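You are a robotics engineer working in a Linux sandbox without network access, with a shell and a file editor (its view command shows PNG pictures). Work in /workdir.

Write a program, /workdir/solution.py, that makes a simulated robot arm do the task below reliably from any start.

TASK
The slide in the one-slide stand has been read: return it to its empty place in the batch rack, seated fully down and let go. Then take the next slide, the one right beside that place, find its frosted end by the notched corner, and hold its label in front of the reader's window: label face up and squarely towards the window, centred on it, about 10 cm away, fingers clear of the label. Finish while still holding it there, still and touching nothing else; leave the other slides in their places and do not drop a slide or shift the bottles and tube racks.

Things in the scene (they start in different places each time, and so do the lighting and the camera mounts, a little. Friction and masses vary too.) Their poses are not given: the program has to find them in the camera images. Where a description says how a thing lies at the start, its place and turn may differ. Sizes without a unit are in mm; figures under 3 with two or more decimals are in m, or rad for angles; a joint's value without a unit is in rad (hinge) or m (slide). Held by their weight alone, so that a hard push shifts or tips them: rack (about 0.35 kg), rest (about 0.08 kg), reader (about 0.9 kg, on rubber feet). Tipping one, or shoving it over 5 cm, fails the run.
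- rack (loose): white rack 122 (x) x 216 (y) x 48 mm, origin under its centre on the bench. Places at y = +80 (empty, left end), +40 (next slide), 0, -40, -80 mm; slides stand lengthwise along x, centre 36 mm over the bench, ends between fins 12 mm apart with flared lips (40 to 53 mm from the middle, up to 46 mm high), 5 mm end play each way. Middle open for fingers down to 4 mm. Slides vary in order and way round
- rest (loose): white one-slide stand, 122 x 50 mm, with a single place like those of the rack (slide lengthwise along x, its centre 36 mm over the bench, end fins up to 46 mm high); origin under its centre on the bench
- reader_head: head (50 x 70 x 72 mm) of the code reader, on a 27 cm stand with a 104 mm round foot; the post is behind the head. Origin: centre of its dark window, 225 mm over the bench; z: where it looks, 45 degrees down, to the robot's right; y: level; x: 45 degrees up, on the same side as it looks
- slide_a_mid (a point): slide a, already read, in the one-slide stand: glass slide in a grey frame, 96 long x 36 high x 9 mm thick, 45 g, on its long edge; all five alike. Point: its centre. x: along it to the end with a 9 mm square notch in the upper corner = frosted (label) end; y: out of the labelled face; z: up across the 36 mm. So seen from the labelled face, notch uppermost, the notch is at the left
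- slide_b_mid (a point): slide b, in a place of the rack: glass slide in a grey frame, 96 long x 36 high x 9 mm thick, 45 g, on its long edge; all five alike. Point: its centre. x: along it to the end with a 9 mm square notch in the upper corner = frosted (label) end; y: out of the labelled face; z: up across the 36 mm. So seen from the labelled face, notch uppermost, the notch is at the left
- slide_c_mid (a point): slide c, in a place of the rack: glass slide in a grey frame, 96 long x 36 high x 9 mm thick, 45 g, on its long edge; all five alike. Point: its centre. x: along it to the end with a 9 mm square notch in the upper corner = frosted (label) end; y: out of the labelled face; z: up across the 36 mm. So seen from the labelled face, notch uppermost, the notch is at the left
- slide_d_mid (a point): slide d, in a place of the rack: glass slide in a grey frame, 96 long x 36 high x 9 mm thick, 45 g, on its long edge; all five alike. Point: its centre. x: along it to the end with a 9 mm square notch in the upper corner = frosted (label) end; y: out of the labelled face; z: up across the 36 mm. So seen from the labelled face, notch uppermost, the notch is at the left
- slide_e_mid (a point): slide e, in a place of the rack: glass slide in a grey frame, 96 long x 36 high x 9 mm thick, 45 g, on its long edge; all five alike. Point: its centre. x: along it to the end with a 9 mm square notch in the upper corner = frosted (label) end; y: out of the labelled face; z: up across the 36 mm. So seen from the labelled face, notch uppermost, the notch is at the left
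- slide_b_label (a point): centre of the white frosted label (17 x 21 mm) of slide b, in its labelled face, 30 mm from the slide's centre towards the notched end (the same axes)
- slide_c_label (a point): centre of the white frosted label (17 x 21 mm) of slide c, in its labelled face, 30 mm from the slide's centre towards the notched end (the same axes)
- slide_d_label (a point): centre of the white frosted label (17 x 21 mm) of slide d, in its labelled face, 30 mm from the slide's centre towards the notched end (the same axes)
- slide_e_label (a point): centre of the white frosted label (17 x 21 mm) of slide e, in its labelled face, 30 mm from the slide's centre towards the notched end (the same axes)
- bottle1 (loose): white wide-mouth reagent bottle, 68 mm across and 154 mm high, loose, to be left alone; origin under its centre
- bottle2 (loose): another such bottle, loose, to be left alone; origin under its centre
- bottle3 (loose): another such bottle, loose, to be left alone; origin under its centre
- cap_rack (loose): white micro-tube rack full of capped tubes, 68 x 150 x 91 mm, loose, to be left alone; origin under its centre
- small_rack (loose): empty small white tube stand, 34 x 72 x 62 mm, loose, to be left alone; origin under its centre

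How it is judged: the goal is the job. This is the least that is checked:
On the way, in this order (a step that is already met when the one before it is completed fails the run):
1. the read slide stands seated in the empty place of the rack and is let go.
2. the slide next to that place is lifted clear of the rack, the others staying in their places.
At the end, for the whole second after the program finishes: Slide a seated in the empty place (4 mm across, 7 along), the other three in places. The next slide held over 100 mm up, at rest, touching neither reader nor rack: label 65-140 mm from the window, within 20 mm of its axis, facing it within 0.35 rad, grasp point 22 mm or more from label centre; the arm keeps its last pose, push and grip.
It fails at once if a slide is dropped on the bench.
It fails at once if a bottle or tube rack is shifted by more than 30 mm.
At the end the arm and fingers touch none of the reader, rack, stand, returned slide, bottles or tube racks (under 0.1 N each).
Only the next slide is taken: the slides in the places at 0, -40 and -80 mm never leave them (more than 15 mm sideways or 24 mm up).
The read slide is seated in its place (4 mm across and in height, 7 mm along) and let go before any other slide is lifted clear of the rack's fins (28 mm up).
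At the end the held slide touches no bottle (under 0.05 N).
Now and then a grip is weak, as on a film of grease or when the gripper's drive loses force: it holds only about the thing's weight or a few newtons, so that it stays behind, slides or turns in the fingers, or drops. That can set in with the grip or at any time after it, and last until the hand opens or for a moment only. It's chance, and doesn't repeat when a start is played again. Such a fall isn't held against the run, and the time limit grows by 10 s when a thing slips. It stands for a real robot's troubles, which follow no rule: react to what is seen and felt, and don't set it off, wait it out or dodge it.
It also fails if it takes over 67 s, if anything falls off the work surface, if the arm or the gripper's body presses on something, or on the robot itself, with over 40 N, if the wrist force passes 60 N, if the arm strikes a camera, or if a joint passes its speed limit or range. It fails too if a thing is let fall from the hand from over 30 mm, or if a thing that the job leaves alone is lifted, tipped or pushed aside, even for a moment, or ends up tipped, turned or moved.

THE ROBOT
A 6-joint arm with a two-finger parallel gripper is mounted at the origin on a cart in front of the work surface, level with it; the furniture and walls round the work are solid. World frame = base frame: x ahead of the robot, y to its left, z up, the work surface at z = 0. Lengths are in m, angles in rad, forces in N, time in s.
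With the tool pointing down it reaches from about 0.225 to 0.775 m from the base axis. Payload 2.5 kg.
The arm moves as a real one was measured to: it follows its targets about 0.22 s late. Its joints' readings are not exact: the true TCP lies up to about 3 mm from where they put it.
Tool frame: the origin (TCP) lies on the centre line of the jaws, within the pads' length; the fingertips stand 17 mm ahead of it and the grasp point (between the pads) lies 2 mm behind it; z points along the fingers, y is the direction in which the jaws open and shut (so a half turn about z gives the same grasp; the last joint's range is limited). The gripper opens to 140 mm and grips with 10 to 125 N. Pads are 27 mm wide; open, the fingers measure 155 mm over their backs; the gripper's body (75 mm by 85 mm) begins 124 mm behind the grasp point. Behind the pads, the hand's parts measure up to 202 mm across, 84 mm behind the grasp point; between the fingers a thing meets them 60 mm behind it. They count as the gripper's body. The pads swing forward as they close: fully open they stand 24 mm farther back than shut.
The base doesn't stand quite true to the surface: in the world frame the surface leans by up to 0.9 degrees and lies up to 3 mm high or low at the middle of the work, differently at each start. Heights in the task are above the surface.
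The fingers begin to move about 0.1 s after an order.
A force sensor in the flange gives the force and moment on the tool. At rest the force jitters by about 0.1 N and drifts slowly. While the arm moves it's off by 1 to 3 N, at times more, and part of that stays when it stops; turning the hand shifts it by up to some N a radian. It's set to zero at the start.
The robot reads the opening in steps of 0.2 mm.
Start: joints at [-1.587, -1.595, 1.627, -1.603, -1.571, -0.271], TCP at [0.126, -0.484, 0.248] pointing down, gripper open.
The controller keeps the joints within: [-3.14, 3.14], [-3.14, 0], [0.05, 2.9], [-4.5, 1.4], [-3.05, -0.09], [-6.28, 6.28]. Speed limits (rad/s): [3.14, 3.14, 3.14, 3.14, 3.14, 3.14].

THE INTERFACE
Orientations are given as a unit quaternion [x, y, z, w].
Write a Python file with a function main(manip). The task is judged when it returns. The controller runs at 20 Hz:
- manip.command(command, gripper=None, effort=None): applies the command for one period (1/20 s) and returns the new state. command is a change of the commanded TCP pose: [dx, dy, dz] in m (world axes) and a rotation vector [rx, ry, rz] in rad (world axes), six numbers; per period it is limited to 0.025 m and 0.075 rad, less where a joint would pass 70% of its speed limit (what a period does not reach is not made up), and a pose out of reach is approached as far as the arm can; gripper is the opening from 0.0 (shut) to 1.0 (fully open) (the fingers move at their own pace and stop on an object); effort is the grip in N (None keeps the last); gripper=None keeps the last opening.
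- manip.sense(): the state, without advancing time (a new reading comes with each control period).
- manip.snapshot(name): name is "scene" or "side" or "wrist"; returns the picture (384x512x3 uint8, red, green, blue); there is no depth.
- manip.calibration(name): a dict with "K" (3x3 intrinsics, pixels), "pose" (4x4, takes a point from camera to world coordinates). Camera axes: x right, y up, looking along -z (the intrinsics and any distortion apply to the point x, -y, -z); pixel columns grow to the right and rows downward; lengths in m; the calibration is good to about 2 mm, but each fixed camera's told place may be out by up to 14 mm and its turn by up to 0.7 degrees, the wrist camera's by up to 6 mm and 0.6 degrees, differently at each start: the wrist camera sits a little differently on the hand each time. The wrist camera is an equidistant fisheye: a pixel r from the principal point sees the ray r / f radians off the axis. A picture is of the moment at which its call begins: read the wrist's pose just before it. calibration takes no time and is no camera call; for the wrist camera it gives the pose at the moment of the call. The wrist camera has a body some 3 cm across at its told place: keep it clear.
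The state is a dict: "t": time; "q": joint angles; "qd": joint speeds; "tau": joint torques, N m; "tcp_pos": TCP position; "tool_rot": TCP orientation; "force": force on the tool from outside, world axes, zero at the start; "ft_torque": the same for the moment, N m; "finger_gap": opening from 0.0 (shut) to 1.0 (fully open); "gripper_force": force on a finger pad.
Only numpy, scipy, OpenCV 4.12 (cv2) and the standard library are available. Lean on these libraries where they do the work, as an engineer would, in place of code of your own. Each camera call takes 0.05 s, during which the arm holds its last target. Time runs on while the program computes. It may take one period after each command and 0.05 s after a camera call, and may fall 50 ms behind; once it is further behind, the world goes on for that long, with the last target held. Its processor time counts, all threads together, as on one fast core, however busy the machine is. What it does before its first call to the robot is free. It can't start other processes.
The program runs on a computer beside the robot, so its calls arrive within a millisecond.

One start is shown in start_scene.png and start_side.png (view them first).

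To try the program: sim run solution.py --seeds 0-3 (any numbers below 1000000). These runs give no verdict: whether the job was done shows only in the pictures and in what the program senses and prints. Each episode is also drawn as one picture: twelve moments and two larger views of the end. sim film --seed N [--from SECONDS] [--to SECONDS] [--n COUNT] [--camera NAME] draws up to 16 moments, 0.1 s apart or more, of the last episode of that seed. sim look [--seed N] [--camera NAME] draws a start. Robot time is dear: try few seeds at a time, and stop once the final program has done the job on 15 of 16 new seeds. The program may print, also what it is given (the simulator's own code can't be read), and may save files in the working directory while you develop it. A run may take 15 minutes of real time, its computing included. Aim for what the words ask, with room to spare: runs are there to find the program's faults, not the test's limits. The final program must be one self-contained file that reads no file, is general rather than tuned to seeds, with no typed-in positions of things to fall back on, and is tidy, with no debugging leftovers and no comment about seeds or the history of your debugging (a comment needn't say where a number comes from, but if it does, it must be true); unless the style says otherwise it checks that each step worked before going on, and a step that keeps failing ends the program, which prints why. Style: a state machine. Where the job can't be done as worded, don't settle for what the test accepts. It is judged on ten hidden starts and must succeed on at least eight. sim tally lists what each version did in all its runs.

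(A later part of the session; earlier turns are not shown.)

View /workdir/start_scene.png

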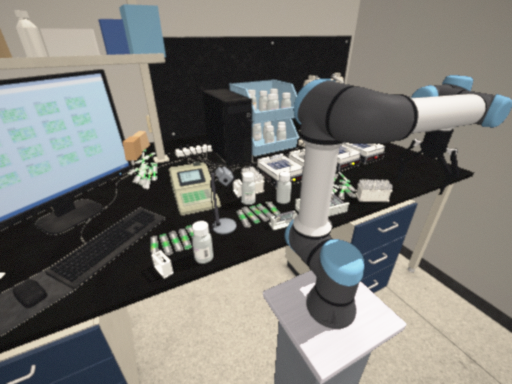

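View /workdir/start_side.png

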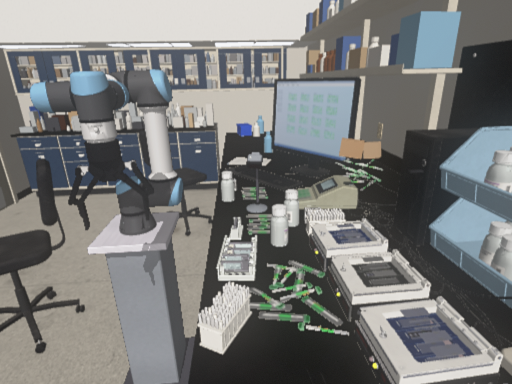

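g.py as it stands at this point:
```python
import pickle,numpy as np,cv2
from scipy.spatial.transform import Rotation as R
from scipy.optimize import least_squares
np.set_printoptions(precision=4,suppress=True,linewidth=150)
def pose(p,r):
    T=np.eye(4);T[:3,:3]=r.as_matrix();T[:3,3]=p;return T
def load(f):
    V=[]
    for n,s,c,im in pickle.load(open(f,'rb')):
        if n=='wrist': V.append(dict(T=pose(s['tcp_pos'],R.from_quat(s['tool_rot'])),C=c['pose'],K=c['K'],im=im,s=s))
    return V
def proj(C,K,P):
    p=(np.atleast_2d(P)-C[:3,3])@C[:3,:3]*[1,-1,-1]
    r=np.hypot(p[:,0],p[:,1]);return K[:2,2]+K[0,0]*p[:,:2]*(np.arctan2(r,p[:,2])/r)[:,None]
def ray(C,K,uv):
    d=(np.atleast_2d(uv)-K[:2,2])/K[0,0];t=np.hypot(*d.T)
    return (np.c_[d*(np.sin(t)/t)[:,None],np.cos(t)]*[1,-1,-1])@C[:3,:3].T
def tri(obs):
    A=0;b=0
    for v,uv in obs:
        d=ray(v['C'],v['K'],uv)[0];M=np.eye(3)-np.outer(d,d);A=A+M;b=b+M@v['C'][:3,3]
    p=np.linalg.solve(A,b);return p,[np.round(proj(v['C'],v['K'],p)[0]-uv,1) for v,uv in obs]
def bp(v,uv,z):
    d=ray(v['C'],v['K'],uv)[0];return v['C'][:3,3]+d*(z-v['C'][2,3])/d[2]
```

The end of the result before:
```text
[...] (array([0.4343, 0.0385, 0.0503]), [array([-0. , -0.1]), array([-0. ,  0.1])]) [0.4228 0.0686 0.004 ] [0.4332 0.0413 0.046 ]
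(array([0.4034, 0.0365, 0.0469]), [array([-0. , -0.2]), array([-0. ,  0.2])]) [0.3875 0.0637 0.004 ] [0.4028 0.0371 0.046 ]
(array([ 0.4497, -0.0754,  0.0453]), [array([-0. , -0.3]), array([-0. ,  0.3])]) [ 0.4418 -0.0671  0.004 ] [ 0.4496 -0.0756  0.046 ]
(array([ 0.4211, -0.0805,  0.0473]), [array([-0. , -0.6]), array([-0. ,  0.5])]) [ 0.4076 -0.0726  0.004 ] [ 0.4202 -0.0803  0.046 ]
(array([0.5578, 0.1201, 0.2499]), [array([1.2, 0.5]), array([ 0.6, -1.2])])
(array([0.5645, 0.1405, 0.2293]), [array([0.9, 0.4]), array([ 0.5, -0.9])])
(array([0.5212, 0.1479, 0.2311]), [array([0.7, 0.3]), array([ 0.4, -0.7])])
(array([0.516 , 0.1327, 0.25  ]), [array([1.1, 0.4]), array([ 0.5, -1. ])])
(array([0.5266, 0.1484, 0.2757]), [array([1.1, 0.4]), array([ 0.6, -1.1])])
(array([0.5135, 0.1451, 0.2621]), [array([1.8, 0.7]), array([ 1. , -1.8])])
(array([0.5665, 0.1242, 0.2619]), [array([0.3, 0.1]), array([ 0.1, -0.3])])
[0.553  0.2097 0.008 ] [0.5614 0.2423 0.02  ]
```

```bash
cd /workdir; cat > t4.py <<'E'
from g import *
from scipy.ndimage import map_coordinates
V=load('d/s1.pkl')[1:]+load('d/s0.pkl')
for v in V:
    f=v['im'].astype('f4'); v['gray']=cv2.GaussianBlur(f.mean(2),(0,0),.6); v['red']=cv2.GaussianBlur(f[...,0]-f[...,1]/2-f[...,2]/2,(0,0),.8)*6
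    v['open']=v['s']['finger_gap']>.9
D=dict(mx=0,my=0,mz=0,mrx=0,mry=0,mrz=0,bz=0,brx=0,bry=0,f=0,
 rx=.472,ry=-.285,ra=-.18,sx=.4275,sy=-.02,sa=1.57+.14,hx=.54,hy=.14,ha=-.2,
 wo=.061,wy=.108,wz=.048,wi=.054,fy=.108,fz=.004,ry0=.107,rz=.018,dot=.022,dr=.0055,dz=.0045,dy=.08,
 bx=.061,by=.025,bh=.004,ex=.057,ey=.015,ez=.047,
 ww=.022,wh=.014,fo=.075,fr=.052,fh=.006,bezx=.025,bezz=-.012)
names=list(D)
def boxes(d,b):
    if b=='r': return [((d['wi'],-d['wy'],0),(d['wo'],d['wy'],d['wz'])),((-d['wo'],-d['wy'],0),(-d['wi'],d['wy'],d['wz'])),((-.056,-d['fy'],0),(.056,d['fy'],d['fz'])),((-.056,.103,0),(.056,d['ry0'],d['rz'])),((-.056,-d['ry0'],0),(.056,-.103,d['rz']))]
    return [((-d['bx'],-d['by'],0),(d['bx'],d['by'],d['bh'])),((.053,-d['ey'],0),(d['ex'],d['ey'],d['ez'])),((-d['ex'],-d['ey'],0),(-.053,d['ey'],d['ez']))]
def pts(d,b):
    P=[];T=[]
    if b in 'rs':
        for (lo,hi),(l0,h0) in zip(boxes(d,b),boxes(D,b)):
            lo=np.array(lo);hi=np.array(hi)
            for ax in range(3):
                n=int((h0[ax]-l0[ax])/.004)
                if n<1: continue
                for i in (0,1):
                    for j in (0,1):
                        u=np.zeros((n,3));u[:,ax]=(np.arange(n)+.5)/n;u[:,(ax+1)%3]=i;u[:,(ax+2)%3]=j
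                        P.append(lo+u*(hi-lo));T.append(np.tile(np.eye(3)[ax],(n,1)))
    a=np.arange(12)*np.pi/6;c=np.c_[np.cos(a),np.sin(a),0*a];t=np.c_[-np.sin(a),np.cos(a),0*a]
    if b=='d':
        for k in (-1,0,1): P.append(c*d['dr']+[k*d['dot'],d['dy'],d['dz']]);T.append(t)
    if b=='f':
        a=np.arange(48)*np.pi/24;c=np.c_[np.cos(a),np.sin(a),0*a];t=np.c_[-np.sin(a),np.cos(a),0*a]
        P.append(c*d['fr']+[0,d['fo'],d['fh']]);T.append(-t)
    up=np.array([0,-.7071,.7071]);X=np.array([1.,0,0]);zz=np.array([0,-.7071,-.7071]);o=np.array([0,0,.225]);u=np.linspace(-.8,.8,10)[:,None]
    if b=='w':
        for s in (1,-1):
            P+=[o+s*up*d['wh']+u*X*d['ww'],o+s*X*d['ww']+u*up*d['wh']];T+=[np.tile(s*X,(10,1)),np.tile(-s*up,(10,1))]
    if b=='z':
        P+=[o+up*d['bezx']+zz*d['bezz']+u*X*.03];T+=[np.tile(-X,(10,1))]
    return np.vstack(P),np.vstack(T)
def body(d,b):
    k={'r':'r','d':'r','s':'s'}.get(b,'h')
    B=pose([.47,-.1,d['bz']],R.from_rotvec([d['brx'],d['bry'],0]))
    return B@pose([d[k+'x']-.47,d[k+'y']+.1,0],R.from_euler('z',d[k+'a']))
def cam(d,v,b):
    K=v['K'].copy();K[0,0]*=1+d['f']
    return np.linalg.inv(body(d,b))@v['C']@pose([d['mx'],d['my'],d['mz']],R.from_rotvec([d['mrx'],d['mry'],d['mrz']])),K
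def hit(o,r,bx):
    h=np.zeros(len(r),bool)
    for lo,hi in bx:
        a=(np.array(lo)-o)/r;b=(np.array(hi)-o)/r
        h|=np.minimum(a,b).max(1)<np.maximum(a,b).min(1)
    return h
def meas(d,v,b,rad):
    P,T=pts(d,b);C,K=cam(d,v,b);uv=proj(C,K,P);t=proj(C,K,P+T*1e-4)-uv;t/=np.linalg.norm(t,axis=1)[:,None];n=np.c_[-t[:,1],t[:,0]]
    ok=(uv>8).all(1)&(uv[:,0]<503)&((uv[:,1]<205)|(v['open']&(uv[:,1]<310)&(abs(uv[:,0]-248)<80)))
    if b in 'rs':
        bx=boxes(d,b)+([((-.048,-.005,.018),(.048,.005,.054))] if b=='s' else [])
        p=hit(C[:3,3],ray(C,K,uv+.3*n),bx);q=hit(C[:3,3],ray(C,K,uv-.3*n),bx);ok&=p!=q;n[q]*=-1
    s=np.arange(-rad-.5,rad+.6,.5);g=uv[:,None]+s[:,None]*n[:,None]
    I=map_coordinates(v['red' if b=='w' else 'gray'],[g[...,1],g[...,0]],order=1);G=I[:,2:]-I[:,:-2]
    k=G[:,1:-1].argmax(1)+1;i=np.arange(len(k));a,m,c=G[i,k-1],G[i,k],G[i,k+1]
    ok&=(m>12)&(m>=a)&(m>=c);off=s[k+1]+.25*(a-c)/np.minimum(a-2*m+c,-1e-6)
    return np.where(ok)[0],(uv+n*off[:,None])[ok],n[ok]
def run(d,free,rad,bs):
    M=[(v,b,*meas(d,v,b,rad)) for v in V for b in bs];M=[m for m in M if len(m[2])>4]
    def res(x,split=False):
        e=dict(d,**dict(zip(free,x)));PP={b:pts(e,b)[0] for b in bs}
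        r=[((proj(*cam(e,v,b),PP[b][i])-uv)*n).sum(1) for v,b,i,uv,n in M]
        return r if split else np.concatenate(r+[(x-[D[k] for k in free])*30])
    r=least_squares(res,[d[k] for k in free],loss='cauchy',f_scale=max(rad/6,.3),x_scale=.001,max_nfev=12)
    d.update(zip(free,r.x));return M,res(r.x,True)
d=dict(D)
for rad in (8,4): run(d,names[10:16],rad,'rs')
for rad in (4,2): run(d,names[:9]+names[10:16],rad,'rsd')
for rad in (14,8): run(d,names[16:19]+['fo'],rad,'wf')
for rad in (4,3,2): M,r=run(d,[k for k in names if k not in('wz','wi','wy','bezx','fr')],rad,'rsdwfz')
print({k:round(x*1000,1) for k,x in d.items()})
for m,e in zip(M,r): print([id(v) for v in V].index(id(m[0])),m[1],len(e),round(np.median(abs(e)),2),end=' | ')
ims=[]
for v in V[:12]:
    im=cv2.resize(v['im'][:,:,::-1],None,fx=2,fy=2)
    for m in M:
        if m[0] is v:
            for p in proj(*cam(d,v,m[1]),pts(d,m[1])[0][m[2]]): cv2.circle(im,tuple(int(x) for x in p*2+1),1,(0,0,255),-1)
    ims.append(im[:500])
cv2.imwrite('d/m.png',np.vstack([np.hstack([ims[1],ims[3]]),np.hstack([ims[6],ims[8]]),np.hstack([ims[9],ims[10]])]))
E
time python3 t4.py
```

View /workdir/d/m.png

```text
{'mx': np.float64(-3.0), 'my': np.float64(5.1), 'mz': np.float64(-0.9), 'mrx': np.float64(3.2), 'mry': np.float64(-6.6), 'mrz': np.float64(-11.6), 'bz': np.float64(3.6), 'brx': np.float64(8.4), 'bry': np.float64(-1.4), 'f': np.float64(-2.1), 'rx': np.float64(476.8), 'ry': np.float64(-284.1), 'ra': np.float64(-191.3), 'sx': np.float64(434.5), 'sy': np.float64(-19.8), 'sa': np.float64(1703.6), 'hx': np.float64(547.3), 'hy': np.float64(174.6), 'ha': np.float64(-320.0), 'wo': np.float64(61.0), 'wy': 108.0, 'wz': 48.0, 'wi': 54.0, 'fy': np.float64(108.2), 'fz': np.float64(17.2), 'ry0': np.float64(108.2), 'rz': np.float64(17.2), 'dot': np.float64(22.1), 'dr': np.float64(5.7), 'dz': np.float64(3.2), 'dy': np.float64(80.1), 'bx': np.float64(61.2), 'by': np.float64(25.2), 'bh': np.float64(1.8), 'ex': np.float64(58.4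), 'ey': np.float64(15.1), 'ez': np.float64(44.0), 'ww': np.float64(25.2), 'wh': np.float64(16.9), 'fo': np.float64(38.6), 'fr': 52.0, 'fh': np.float64(5.3), 'bezx': 25.0, 'bezz': np.float64(-14.4)}
0 r 253 0.12 | 0 s 173 0.16 | 0 d 36 0.1 | 0 f 24 0.17 | 1 r 177 0.15 | 1 s 85 0.13 | 1 d 36 0.12 | 2 r 148 0.27 | 2 s 40 0.16 | 2 d 36 0.07 | 3 r 160 0.22 | 3 s 94 0.16 | 3 d 36 0.17 | 3 f 7 0.44 | 4 r 101 0.16 | 4 s 89 0.18 | 4 d 36 0.17 | 4 f 36 0.17 | 5 r 72 0.18 | 5 s 111 0.14 | 5 d 15 0.09 | 6 s 102 0.19 | 6 f 15 0.73 | 7 s 85 0.19 | 7 f 7 1.09 | 8 w 40 0.19 | 8 f 45 0.22 | 8 z 5 0.32 | 9 w 40 0.15 | 9 z 10 0.14 | 10 w 40 0.12 | 10 f 36 0.16 | 10 z 10 0.16 | 11 r 262 0.22 | 11 d 36 0.18 | 12 r 259 0.13 | 12 s 183 0.12 | 12 d 36 0.19 | 12 f 45 0.14 | 13 r 235 0.14 | 13 s 143 0.12 | 13 d 36 0.09 | 14 r 153 0.21 | 14 s 173 0.08 | 14 d 36 0.08 | 15 r 50 0.16 | 15 s 172 0.12 | 15 d 36 0.09 | 15 f 24 0.38 | 16 r 202 0.12 | 16 s 180 0.19 | 16 d 36 0.16 | 16 f 46 0.12 | 17 s 176 0.17 | 17 w 40 0.15 | 17 f 46 0.25 | 17 z 10 0.32 | 18 s 61 0.2 | 18 w 40 0.1 | 18 f 32 0.15 | 18 z 10 0.07 | 

real	0m23.166s
user	0m35.057s
sys	0m0.670s
```

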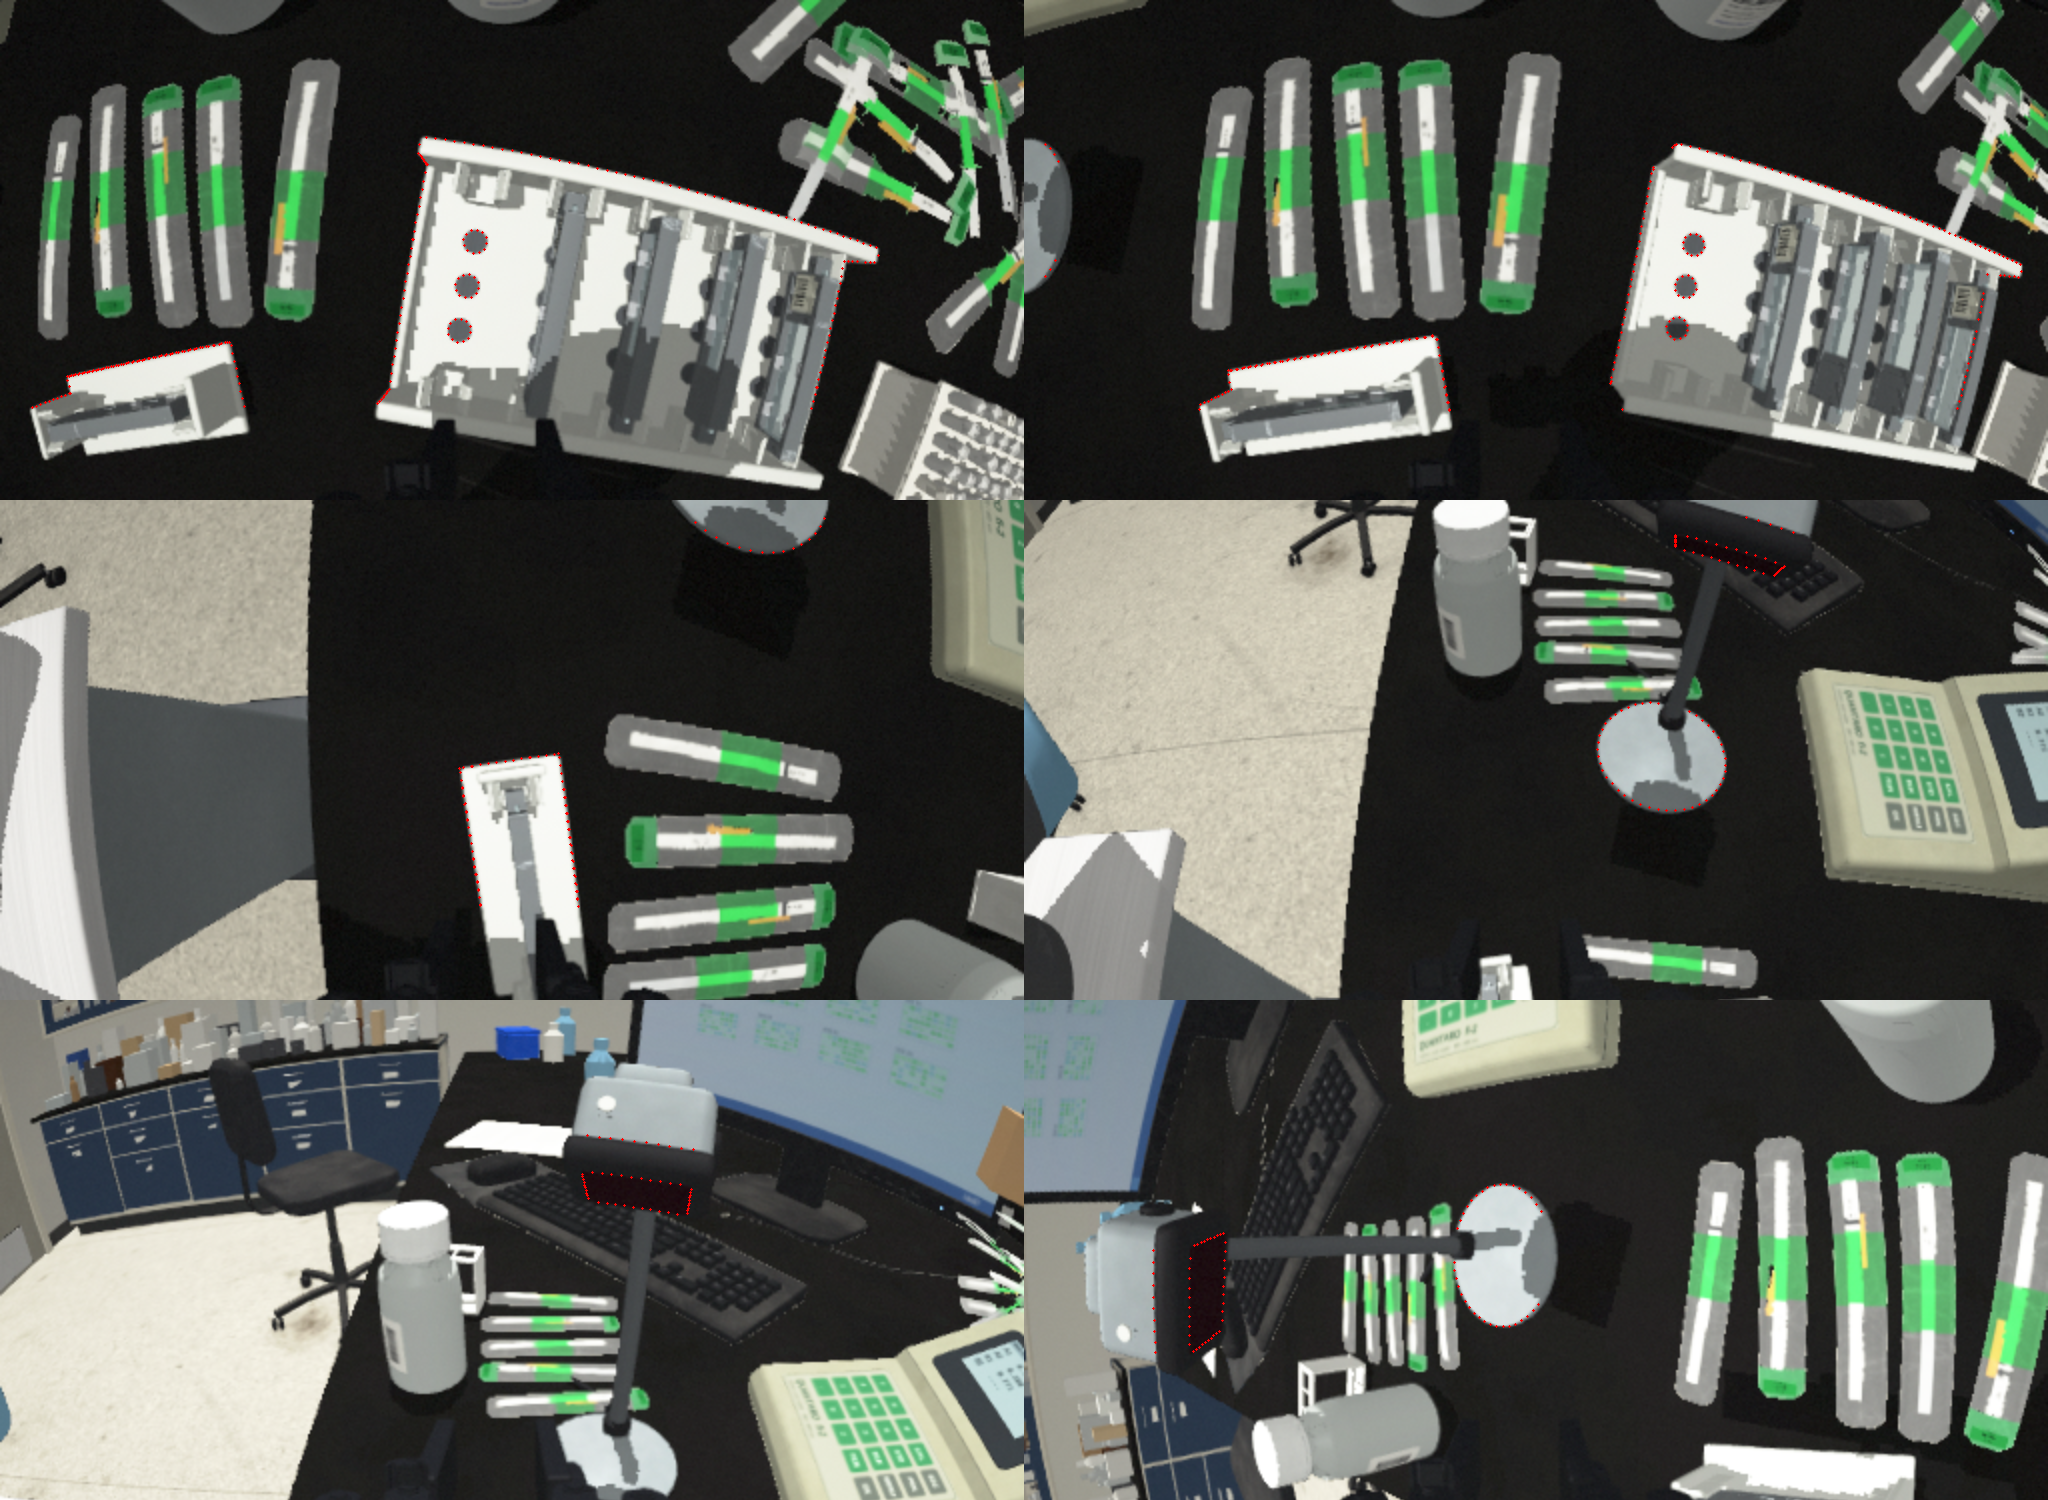

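```bash
cd /workdir; cat > core.py <<'E'
import itertools

import cv2
import numpy as np
from scipy.ndimage import map_coordinates
from scipy.optimize import least_squares
from scipy.spatial.transform import Rotation

cv2.setNumThreads(1)

# ---------------------------------------------------------------- dimensions (m)
PERIOD = 0.05
STROKE = 0.140
SLIDE_HALF = np.array([0.048, 0.0045, 0.018])
NOTCH = 0.009
LABEL_X = 0.030
SEAT_Z = 0.036                  # centre of a seated slide over the bench
EMPTY_Y, NEXT_Y = 0.080, 0.040  # places in the rack
WINDOW_Z = 0.225
WINDOW_HALF = (0.025, 0.017)
FOOT_BACK, FOOT_RADIUS, FOOT_Z = 0.0386, 0.052, 0.006
DOT_PITCH, DOT_RADIUS, DOT_Z = 0.022, 0.0056, 0.004   # marks on the floor of a place

RACK_BOXES = np.array([[(0.054, -0.108, 0), (0.061, 0.108, 0.048)],
                       [(-0.061, -0.108, 0), (-0.054, 0.108, 0.048)],
                       [(-0.056, -0.108, 0), (0.056, 0.108, 0.018)]])
STAND_BOXES = np.array([[(-0.061, -0.025, 0), (0.061, 0.025, 0.003)],
                        [(0.053, -0.015, 0), (0.058, 0.015, 0.045)],
                        [(-0.058, -0.015, 0), (-0.053, 0.015, 0.045)]])

# The reader's bench frame has its origin under the window and looks along -y.
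READER_LOOK = np.array([0, -1, -1]) / np.sqrt(2)
READER_UP = np.array([0, -1, 1]) / np.sqrt(2)

WORK_CENTRE = np.array([0.47, -0.10, 0.0])   # middle of the area that is searched


# ---------------------------------------------------------------- geometry
def frame(position=(0, 0, 0), rotvec=(0, 0, 0)):
    pose = np.eye(4)
    pose[:3, :3] = cv2.Rodrigues(np.array(rotvec, float))[0]
    pose[:3, 3] = position
    return pose


def apply(pose, points):
    return np.asarray(points) @ pose[:3, :3].T + pose[:3, 3]


def difference(goal, start):
    """Translation and rotation vector, in world axes, that take start to goal."""
    turn = Rotation.from_matrix(goal[:3, :3] @ start[:3, :3].T)
    return np.r_[goal[:3, 3] - start[:3, 3], turn.as_rotvec()]


def shifted(pose, step):
    moved = frame(pose[:3, 3] + step[:3], step[3:])
    moved[:3, :3] = moved[:3, :3] @ pose[:3, :3]
    return moved


def raised(pose, height):
    return frame((0, 0, height)) @ pose


inv = np.linalg.inv
DOWN = frame(rotvec=(np.pi, 0, 0))


class StepFailed(Exception):
    """A step did not have the effect it should have had."""


# ---------------------------------------------------------------- arm
class Arm:
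    def __init__(self, manip):
        self.manip = manip
        self.state = manip.sense()
        self.target = self.pose

    @property
    def pose(self):
        pose = frame(self.state["tcp_pos"])
        pose[:3, :3] = Rotation.from_quat(self.state["tool_rot"]).as_matrix()
        return pose

    @property
    def gap(self):
        return self.state["finger_gap"] * STROKE

    def step(self, delta=np.zeros(6), **hand):
        self.state = self.manip.command(delta, **hand)
        self.target = shifted(self.target, delta)

    def wait(self, seconds):
        for _ in range(round(seconds / PERIOD)):
            self.step()

    def settle(self):
        self.wait(0.25)
        for _ in range(20):
            if np.abs(self.state["qd"]).max() < 0.006:
                break
            self.step()

    def move(self, goal, speed=0.45, settle=True, watch=None):
        """Straight move with a smooth start and stop; ends early if watch() is true."""
        delta = difference(goal, self.target)
        length, angle = np.linalg.norm(delta[:3]), np.linalg.norm(delta[3:])
        duration = max(np.pi / 2 * length / speed, np.pi / 2 * angle / 1.4, 2.2 * np.sqrt(length), 0.15)
        progress = (1 - np.cos(np.linspace(0, np.pi, int(duration / PERIOD) + 2))) / 2
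        for share in np.diff(progress):
            self.step(delta * share)
            if watch and watch():
                return False
        if settle:
            self.settle()
        return True

    def set_gap(self, gap, effort=None):
        self.step(gripper=gap / STROKE, effort=effort)

    def wait_for_fingers(self):
        self.wait(0.2)
        gaps = []
        while len(gaps) < 4 or (np.ptp(gaps[-4:]) > 0.0003 and len(gaps) < 50):
            self.step()
            gaps.append(self.gap)

    def picture(self):
        self.state = self.manip.sense()
        calibration = self.manip.calibration("wrist")
        return Picture(self.manip.snapshot("wrist"), calibration, self.pose, self.gap)


# ---------------------------------------------------------------- pictures
class Picture:
    """A wrist picture, with the poses at which it was taken."""

    def __init__(self, image, calibration, tool, gap):
        self.K, self.told_pose = np.array(calibration["K"]), np.array(calibration["pose"])
        self.tool, self.gap = tool, gap
        self.rgb = cv2.GaussianBlur(image.astype(np.float32), (0, 0), 0.6)
        red, green, blue = cv2.split(self.rgb)
        self.grey = (red + green + blue) / 3
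        self.redness = cv2.GaussianBlur(6 * red - 3 * (green + blue), (0, 0), 0.6)

    def project(self, camera, points):
        """Pixels of points; camera is the camera's pose in the points' frame."""
        p = (np.asarray(points) - camera[:3, 3]) @ camera[:3, :3] * (1, -1, -1)
        off = np.hypot(p[..., :1], p[..., 1:2]) + 1e-12
        return self.K[:2, 2] + self.K[0, 0] * p[..., :2] * np.arctan2(off, p[..., 2:]) / off

    def rays(self, camera, pixels):
        p = (pixels - self.K[:2, 2]) / self.K[0, 0]
        angle = np.linalg.norm(p, axis=1)
        return np.c_[p * np.sinc(angle / np.pi)[:, None], np.cos(angle)] * (1, -1, -1) @ camera[:3, :3].T

    def unobstructed(self, pixels):
        """Which pixels lie inside the picture and clear of the hand."""
        u, v = pixels[..., 0], pixels[..., 1]
        between_fingers = (self.gap > 0.13) & (abs(u - self.K[0, 2]) < 70) & (v < 305)
        return (u > 6) & (u < 505) & (v > 6) & ((v < 200) | between_fingers)


def sample(channel, pixels):
    return map_coordinates(channel, [pixels[..., 1], pixels[..., 0]], order=1, mode="nearest")


def find_edges(channel, pixels, normals, reach, least):
    """Strongest rise of the channel along each normal: its pixel, and whether there is one."""
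    offsets = np.arange(-reach - 0.5, reach + 0.6, 0.5)
    profile = sample(channel, pixels[:, None] + offsets[:, None] * normals[:, None])
    rise = profile[:, 2:] - profile[:, :-2]
    best = rise[:, 1:-1].argmax(axis=1) + 1
    before, peak, after = (rise[np.arange(len(best)), best + k] for k in (-1, 0, 1))
    offset = offsets[best + 1] + 0.25 * (before - after) / np.minimum(before - 2 * peak + after, -1e-6)
    return pixels + normals * offset[:, None], (peak > least) & (peak >= before) & (peak >= after)


# ---------------------------------------------------------------- edge models
def segment(start, end, spacing=0.004):
    """Rows of (point, tangent) along a straight edge."""
    start, end = np.array(start, float), np.array(end, float)
    length = np.linalg.norm(end - start)
    count = max(int(length / spacing), 1)
    points = start + np.outer((np.arange(count) + 0.5) / count, end - start)
    return np.c_[points, np.tile((end - start) / length, (count, 1))]


def circle(centre, radius, count, sense):
    angle = np.linspace(0, 2 * np.pi, count, endpoint=False)
    cos, sin, zero = np.cos(angle), np.sin(angle), np.zeros(count)
    return np.c_[centre + radius * np.c_[cos, sin, zero], sense * np.c_[-sin, cos, zero]]


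def box_edges(boxes):
    return np.vstack([segment(a, b) for box in boxes
                      for a, b in itertools.combinations(itertools.product(*box.T), 2)
                      if np.count_nonzero(np.subtract(a, b)) == 1])


def window_edges():
    corners = [(sx * WINDOW_HALF[0], 0, WINDOW_Z) + sy * WINDOW_HALF[1] * READER_UP
               for sx, sy in ((-1, 1), (1, 1), (1, -1), (-1, -1))]
    return np.vstack([segment(a, b)[1:-1] for a, b in zip(corners, np.roll(corners, -1, axis=0))])


def hits(origin, rays, boxes):
    spans = (boxes[:, :, None] - origin) / rays
    return (spans.min(axis=1).max(axis=2) < spans.max(axis=1).min(axis=2)).any(axis=0)


class Outline:
    """Edges of a thing, brighter to the right of their direction as seen in a picture.

    If solid boxes are given, only the edges on their silhouette are used, brighter inside.
    """

    def __init__(self, thing, edges, channel="grey", solid=None):
        self.thing, self.edges, self.channel, self.solid = thing, edges, channel, solid

    def match(self, picture, camera, reach):
        """Model points, their pixels as found, the edge normals, and how many were looked for."""
        points = self.edges[:, :3]
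        pixels = picture.project(camera, points)
        along = picture.project(camera, points + 1e-4 * self.edges[:, 3:]) - pixels
        normals = along[:, ::-1] * (-1, 1) / np.linalg.norm(along, axis=1, keepdims=True)
        usable = picture.unobstructed(pixels)
        if self.solid is not None:
            right, left = (hits(camera[:3, 3], picture.rays(camera, pixels + side * normals), self.solid)
                           for side in (0.3, -0.3))
            usable &= right != left
            normals[left] *= -1
        points, pixels, normals = points[usable], pixels[usable], normals[usable]
        pixels, found = find_edges(getattr(picture, self.channel), pixels, normals, reach, 10)
        return points[found], pixels[found], normals[found], len(found)


SEATED_BOX = np.array([[-SLIDE_HALF, SLIDE_HALF]]) + (0, 0, SEAT_Z)
RACK_RIM = Outline("rack", box_edges(RACK_BOXES), solid=RACK_BOXES)
RACK_DOTS = Outline("rack", np.vstack([circle((k * DOT_PITCH, EMPTY_Y, DOT_Z), DOT_RADIUS, 12, 1)
                                       for k in (-1, 0, 1)]))
STAND_RIM = Outline("stand", box_edges(STAND_BOXES), solid=np.r_[STAND_BOXES, SEATED_BOX])
WINDOW = Outline("reader", window_edges(), channel="redness")
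FOOT = Outline("reader", circle((0, FOOT_BACK, FOOT_Z), FOOT_RADIUS, 48, -1))


# ---------------------------------------------------------------- scene
class Scene:
    """Poses of the things, the lean of the bench and the camera's mounting error."""

    SPREAD = {"mount": np.r_[[0.003] * 3, [0.006] * 3], "bench": np.array([0.003, 0.009, 0.009])}

    def __init__(self):
        self.values = {name: np.zeros(len(spread)) for name, spread in self.SPREAD.items()}

    def pose(self, thing):
        height, roll, pitch = self.values["bench"]
        bench = frame(WORK_CENTRE + (0, 0, height), (roll, pitch, 0)) @ frame(-WORK_CENTRE)
        if thing == "bench":
            return bench
        x, y, yaw = self.values[thing]
        return bench @ frame((x, y, 0), (0, 0, yaw))

    def camera(self, picture, reference):
        """Pose of the camera in the reference frame."""
        return inv(reference) @ picture.told_pose @ frame(*np.split(self.values["mount"], 2))

    def fit(self, sightings, free, reaches):
        """Adjust the free values until the outlines of (picture, outline) pairs lie on edges."""
        cuts = np.cumsum([len(self.values[name]) for name in free])[:-1]

        def residuals(x):
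            self.values.update(zip(free, np.split(x.copy(), cuts)))
            to_thing = {thing: inv(self.pose(thing)) for thing in {m[1] for m in matches}}
            mount = frame(*np.split(self.values["mount"], 2))
            errors = [((picture.project(to_thing[thing] @ picture.told_pose @ mount, points) - pixels)
                       * normals).sum(axis=1) for picture, thing, points, pixels, normals, _ in matches]
            priors = [0.5 * self.values[name] / self.SPREAD[name] for name in free if name in self.SPREAD]
            return np.concatenate(errors + priors)

        for reach in reaches:
            matches = [(picture, outline.thing,
                        *outline.match(picture, self.camera(picture, self.pose(outline.thing)), reach))
                       for picture, outline in sightings]
            if sum(len(m[2]) for m in matches) < 15:
                raise StepFailed("too few edges are seen of the " + sightings[0][1].thing)
            start = np.concatenate([self.values[name] for name in free])
            residuals(least_squares(residuals, start, loss="cauchy", f_scale=max(reach / 5, 0.4),
                                    x_scale="jac", ftol=1e-3, max_nfev=8).x)

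    def support(self, picture, outline):
        """Share of the outline that lies on an edge of the picture."""
        points, _, _, wanted = outline.match(picture, self.camera(picture, self.pose(outline.thing)), 1)
        return len(points) / max(wanted, 15)

    def find_white_thing(self, picture, outline, size, height):
        """Search the bench for a white rectangle of this size, then fit the outline to it."""
        cell, half = 0.004, np.array([0.2, 0.38])
        grid = np.mgrid[-half[0]:half[0]:cell, -half[1]:half[1]:cell, height:height + 1].reshape(3, 100, -1)
        grid = np.moveaxis(grid, 0, -1) + WORK_CENTRE
        pixels = picture.project(self.camera(picture, self.pose("bench")), grid)
        level = sample(picture.rgb.min(axis=2), pixels)
        seen = picture.unobstructed(pixels)
        dark, bright = np.percentile(level[seen], (20, 97))
        white = np.where(seen, np.clip((level - dark) / (0.35 * (bright - dark)), 0, 1), 0.3).astype(np.float32)
        span = int(np.hypot(*size) / 2 / cell) + 4
        x, y = np.mgrid[-span:span + 1, -span:span + 1] * cell
        candidates = []
        for yaw in np.radians(np.arange(-90, 90, 5)):
            outside = np.maximum(abs(x * np.cos(yaw) + y * np.sin(yaw)) - size[0] / 2,
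                                 abs(y * np.cos(yaw) - x * np.sin(yaw)) - size[1] / 2)
            inner, ring = outside < 0, (outside > 0.002) & (outside < 0.016)
            score = cv2.filter2D(white, -1, (inner / inner.sum() - ring / ring.sum()).astype(np.float32))
            best = np.unravel_index(score.argmax(), score.shape)
            candidates.append((score[best], *grid[best][:2], yaw))
        fitted = []
        for _, *start in sorted(candidates, reverse=True)[:6]:
            self.values[outline.thing] = np.array(start)
            self.fit([(picture, outline)], [outline.thing], (8, 4, 2))
            fitted.append((self.support(picture, outline), *self.values[outline.thing]))
            if fitted[-1][0] > 0.75:
                break
        support, *values = max(fitted)
        if support < 0.4:
            raise StepFailed(f"the {outline.thing} is not found")
        self.values[outline.thing] = np.array(values)
        return support

    def find_reader(self, picture):
        """Start from the dark red patch that is as wide as the window, at the window's height."""
        mask = (cv2.GaussianBlur(picture.redness, (0, 0), 1.5) > 50) & (picture.grey < 90)
        _, labels, stats, centres = cv2.connectedComponentsWithStats(mask.astype(np.uint8))
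        camera = self.camera(picture, self.pose("bench"))
        fitted = []
        for index in 1 + np.argsort(-stats[1:, cv2.CC_STAT_AREA])[:3]:
            ray = picture.rays(camera, centres[index:index + 1])[0]
            distance = (WINDOW_Z - camera[2, 3]) / ray[2]
            if stats[index, cv2.CC_STAT_AREA] < 60 or not 0.1 < distance < 0.7:
                continue
            rays = picture.rays(camera, np.argwhere(labels == index)[:, ::-1])
            x, y, _ = camera[:3, 3] + distance * ray
            for yaw in (-0.2, 0.2, -0.5, 0.5):
                self.values["reader"] = np.array([x, y, yaw])
                try:
                    self.fit([(picture, WINDOW)], ["reader"], (8, 4))
                    self.fit([(picture, WINDOW), (picture, FOOT)], ["reader"], (8, 4, 2))
                except StepFailed:
                    continue
                support = min(self.support(picture, WINDOW), self.support(picture, FOOT))
                fitted.append((support, *self.values["reader"]))
                if support > 0.6:
                    break
        if not fitted or max(fitted)[0] < 0.3:
            raise StepFailed("the reader is not found")
        self.values["reader"] = np.array(max(fitted)[1:])
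        return max(fitted)[0]
E
cat > t5.py <<'E'
from core import *
import pickle,time
np.set_printoptions(precision=4,suppress=True,linewidth=150)
def load(f):
    return [Picture(im,c,frame(s['tcp_pos'],Rotation.from_quat(s['tool_rot']).as_rotvec()),s['finger_gap']*.14) for n,s,c,im in pickle.load(open(f,'rb')) if n=='wrist']
if __name__=='__main__':
  V=load('d/s0.pkl');S=Scene();t=time.process_time()
  print(S.find_white_thing(V[1],RACK_RIM,(.122,.216),.03),S.find_white_thing(V[1],STAND_RIM,(.122,.05),.015),S.values,time.process_time()-t)
  S.values['stand'][2]%=np.pi
  s=[(V[i],o) for i in (1,2,4) for o in (RACK_RIM,RACK_DOTS,STAND_RIM)]
  S.fit(s,['mount','bench','rack','stand'],(8,4,2));print(S.values,time.process_time()-t)
  print(S.find_reader(V[7]),S.values,time.process_time()-t)
  s+=[(V[7],WINDOW),(V[7],FOOT)]
  S.fit(s,['mount','bench','rack','stand','reader'],(3,2));print(S.values,time.process_time()-t,[round(S.support(*x),2) for x in s])
E
python3 t5.py
```

```text
0.9611650485436893 0.9248554913294798 {'mount': array([0., 0., 0., 0., 0., 0.]), 'bench': array([0., 0., 0.]), 'rack': array([ 0.4712, -0.2831, -0.1812]), 'stand': array([ 0.4255, -0.0172, -1.4311])} 1.1804372070000002
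{'mount': array([-0.0035,  0.006 , -0.0026,  0.0029, -0.0072, -0.0091]), 'bench': array([0.0004, 0.0073, 0.0021]), 'rack': array([ 0.477 , -0.2835, -0.1891]), 'stand': array([ 0.4342, -0.0193,  1.7056])} 3.057433484
0.65625 {'mount': array([-0.0035,  0.006 , -0.0026,  0.0029, -0.0072, -0.0091]), 'bench': array([0.0004, 0.0073, 0.0021]), 'rack': array([ 0.477 , -0.2835, -0.1891]), 'stand': array([ 0.4342, -0.0193,  1.7056]), 'reader': array([ 0.5472,  0.1808, -0.3421])} 3.385731328
{'mount': array([-0.003 ,  0.0039,  0.0005,  0.0052, -0.0065, -0.0129]), 'bench': array([ 0.004 ,  0.0085, -0.0005]), 'rack': array([ 0.4764, -0.284 , -0.1929]), 'stand': array([ 0.4346, -0.0198,  1.7018]), 'reader': array([ 0.5471,  0.1729, -0.3183])} 4.835539563999999 [0.97, 1.0, 1.0, 0.98, 1.0, 1.0, 0.47, 1.0, 0.97, 1.0, 0.76]
```

```bash
cd /workdir; OMP_NUM_THREADS=1 OPENBLAS_NUM_THREADS=1 python3 t5.py | tail -1 | cut -c 250-330
cat > job0.py <<'E'

np.set_printoptions(precision=4,suppress=True,linewidth=150)
def main(manip):
    arm=Arm(manip);S=Scene()
    def T(n): print(n,round(arm.state['t'],2))
    arm.move(frame((.36,-.36,.26),(0,0,-.6))@DOWN,settle=False)
    arm.move(frame((.42,-.16,.22))@DOWN)
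    p=arm.picture();T('survey')
    print(S.find_white_thing(p,RACK_RIM,(.122,.216),.03),S.find_white_thing(p,STAND_RIM,(.122,.05),.015))
    S.values['stand'][2]%=np.pi
    ALL=(RACK_RIM,RACK_DOTS,STAND_RIM)
    s=[(p,o) for o in ALL];T('found')
    for pos in [(-.067,-.07,.125),(-.067,.04,.09),(-.067,.2,.09)]:
        arm.move(S.pose('rack')@frame(pos)@DOWN);p=arm.picture();s+=[(p,o) for o in ALL];T('view')
    arm.move(S.pose('stand')@frame((-.067,0,.1))@DOWN);p=arm.picture();s+=[(p,o) for o in ALL];T('view')
    S.fit(s,['mount','bench','rack','stand'],(8,4,2));print(S.values)
    st=S.pose('stand')[:3,3]
    arm.move(frame((st[0],st[1],.19),(0,0,1.35))@DOWN@frame(rotvec=(0,1.,0)));p=arm.picture();T('reader')
    print(S.find_reader(p));s+=[(p,WINDOW),(p,FOOT)]
    S.fit(s,['mount','bench','rack','stand','reader'],(3,2));print(S.values,[round(S.support(*x),2) for x in s]);T('fit')
    arm.set_gap(.028)
    g=S.pose('stand')@frame((0,0,.037))@DOWN
    arm.move(raised(g,.06));arm.picture()
    arm.move(g,speed=.15);arm.picture();f=arm.state['force']
    arm.set_gap(0,25);arm.wait_for_fingers();arm.picture();print(arm.gap,arm.state['gripper_force'],arm.state['force']-f);T('grip')
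    arm.move(raised(g,.06),speed=.15);arm.picture();print(arm.gap,arm.state['gripper_force'],arm.state['force']-f)
    g=S.pose('rack')@frame((0,.08,.037))@DOWN
    arm.move(raised(g,.05));arm.picture();f=arm.state['force'];T('over')
    def w():
        print(round((arm.pose[2,3]-g[2,3])*1000,1),(arm.state['force']-f).round(1),end=';')
        return np.linalg.norm(arm.state['force']-f)>6
    arm.move(raised(g,.004),speed=.07,watch=w);f=arm.state['force']
    for i in range(20):
        arm.step(np.array([0,0,-.0004,0,0,0]))
        if w():break
    arm.move(arm.pose);w();arm.picture()
    arm.set_gap(.024);arm.wait_for_fingers();w();T('released')
    arm.move(raised(g,.06),speed=.15,settle=False)
    arm.move(S.pose('rack')@frame((-.067,.06,.1))@DOWN);arm.picture()
    g=S.pose('rack')@frame((0,.04,.037))@DOWN
    arm.move(raised(g,.05));arm.picture()
    arm.move(g,speed=.15);f=arm.state['force']
    arm.set_gap(0,25);arm.wait_for_fingers();arm.picture();print(arm.gap,arm.state['gripper_force'],arm.state['force']-f);T('grip')
    arm.move(raised(g,.08),speed=.15);arm.picture()
    arm.move(S.pose('reader')@frame((0,0,.225)+.1*READER_LOOK,(np.pi/4,0,0))@frame((-.03,0,0))@DOWN);arm.picture();T('end');print(arm.gap,arm.state['q'])
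E
cat > rec.py <<'E'

_main=main
def main(manip):
    import pickle,glob,traceback
    out=[];log=[]
    class P:
        def command(s,*a,**k):
            r=manip.command(*a,**k);log.append(r);return r
        def sense(s): return manip.sense()
        def calibration(s,n): return manip.calibration(n)
        def snapshot(s,n):
            a,c=manip.sense(),manip.calibration(n);im=manip.snapshot(n);out.append((n,a,c,im));return im
    try: _main(P())
    finally:
        k=len(glob.glob('d/r*.pkl'));pickle.dump(out,open('d/r%d.pkl'%k,'wb'));pickle.dump(log,open('d/l%d.pkl'%k,'wb'));print('record',k)
E
cat core.py job0.py rec.py > dev.py; sim run dev.py --seeds 0-1
```

```text
])} 2.154473768 [0.97, 1.0, 1.0, 0.98, 1.0, 1.0, 0.47, 1.0, 0.97, 1.0, 0.76]
seed 0: ran (32.28 s, 0.43 s of it while the program computed)
  peaks (forces smoothed over 0.04 s; joint_speed as a share of its limit): {'wrist_N': 17.39, 'joint_speed': 0.44}
  printed:
    survey 2.75
    0.9193548387096774 0.864516129032258
    found 2.75
    view 4.52
    view 5.82
    view 7.32
    view 10.07
    {'mount': array([-0.0022,  0.0043, -0.0013,  0.0048, -0.0054, -0.0124]), 'bench': array([0.0021, 0.0097, 0.0007]), 'rack': array([ 0.4762, -0.2845, -0.1922]), 'stand': array([ 0.4344, -0.0204,  1.7024])}
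    reader 12.01
    0.75
    {'mount': array([-0.0025,  0.0041,  0.0006,  0.0053, -0.0053, -0.0123]), 'bench': array([0.0041, 0.0107, 0.0003]), 'rack': array([ 0.4765, -0.2842, -0.1921]), 'stand': array([ 0.4348, -0.0201,  1.7026]), 'reader': array([ 0.5467,  0.1726, -0.3181])} [0.97, 1.0, 0.99, 0.97, 1.0, 0.96, 0.97, 0.97, 0.95, 0.75, 1.0, 1.0, 0.67, 0.8, 0.99, 1.0, 0.75]
    fit 12.01
    0.00806 26.01497322320938 [ 0.0666 -0.1474  1.4045]
    grip 15.78
    0.00806 25.820860862731934 [ 0.4556 -0.0591 -1.1707]
    over 19.83
    50.0 [-0.1  0.2 -0.3];49.9 [-0.2 -0.2  0. ];49.9 [ 0.  -0.1  0.1];49.6 [-0.2  0.2 -0. ];49.0 [-0.1 -0.1  0.3];48.2 [-0.1 -0.4  0.2];46.9 [-0.4 -0.9 -0.3];45.3 [-0.5 -1.2  0.1];43.3 [ 0.  -0.8  0.1];41.0 [ 0.1 -1.2  0. ];38.4 [ 0.3 -0.9 -0.1];35.5 [ 0.1 -0.9 -0.1];32.5 [ 0.1 -1.   0.2];29.3 [ 0.2 -0.4  0.2];26.1 [ 0.  -1.2 -0.8];22.9 [ 0.2 -1.  -0.6];19.8 [-0.6 -0.4 -0.1];16.9 [-0.9 -0.9 -0.1];14.1 [-0.3 -1.2  0.4];11.7 [-0.5 -0.9 -0.4];9.7 [-0.6 -0.9 -1.1];4.1 [-0.4  0.1 -0. ];4.0 [-0.3  0.  -0.1];3.9 [-0.3  0.2  0.1];3.7 [-0.4  0.4 -0. ];3.4 [-0.3  0.1 -0.4];3.1 [-0.1 -0.1 -0.7];2.8 [-0.   0.2 -0.7];2.4 [-0.   0.2 -0.6];2.0 [ 0.3  0.4 -0.3];1.7 [ 0.1  0.4 -0.1];1.3 [-0.1 -0.   0.3];0.9 [-0.  -0.   0.3];0.5 [-1.3  0.4  4. ];0.4 [-2.3  1.2 10.1];0.5 [ 0.2 -0.4  2.1];0.4 [ 0.1 -0.1 -0.2];released 22.98
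    0.00806 26.041365265846252 [0.1398 0.3015 1.7684]
    grip 27.53
    end 30.93
    0.00806 [-0.5627 -1.6463  2.1033 -1.7823 -0.8065 -0.3421]
    record 1
seed 1: stopped at 2.80 s: the program stopped with an error, or used up its computing time (2.8 s)
  peaks (forces smoothed over 0.04 s; joint_speed as a share of its limit): {'wrist_N': 1.08, 'joint_speed': 0.22}
  printed:
    Traceback (most recent call last):
      File "/workdir/dev.py", line 416, in main
        try: _main(P())
             ~~~~~^^^^^
      File "/workdir/dev.py", line 367, in main
        print(S.find_white_thing(p,RACK_RIM,(.122,.216),.03),S.find_white_thing(p,STAND_RIM,(.122,.05),.015))
              ~~~~~~~~~~~~~~~~~~^^^^^^^^^^^^^^^^^^^^^^^^^^^^
      File "/workdir/dev.py", line 321, in find_white_thing
        self.fit([(picture, outline)], [outline.thing], (8, 4, 2))
        ~~~~~~~~^^^^^^^^^^^^^^^^^^^^^^^^^^^^^^^^^^^^^^^^^^^^^^^^^^
      File "/workdir/dev.py", line 288, in fit
        raise StepFailed("too few edges are seen of the " + sightings[0][1].thing)
    program.StepFailed: too few edges are seen of the rack
    survey 2.75
    record 0
seed 0 drawn, picture: /workdir/pics/film_5_0.png
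seed 1 drawn, picture: /workdir/pics/film_5_1.png
2 run
```

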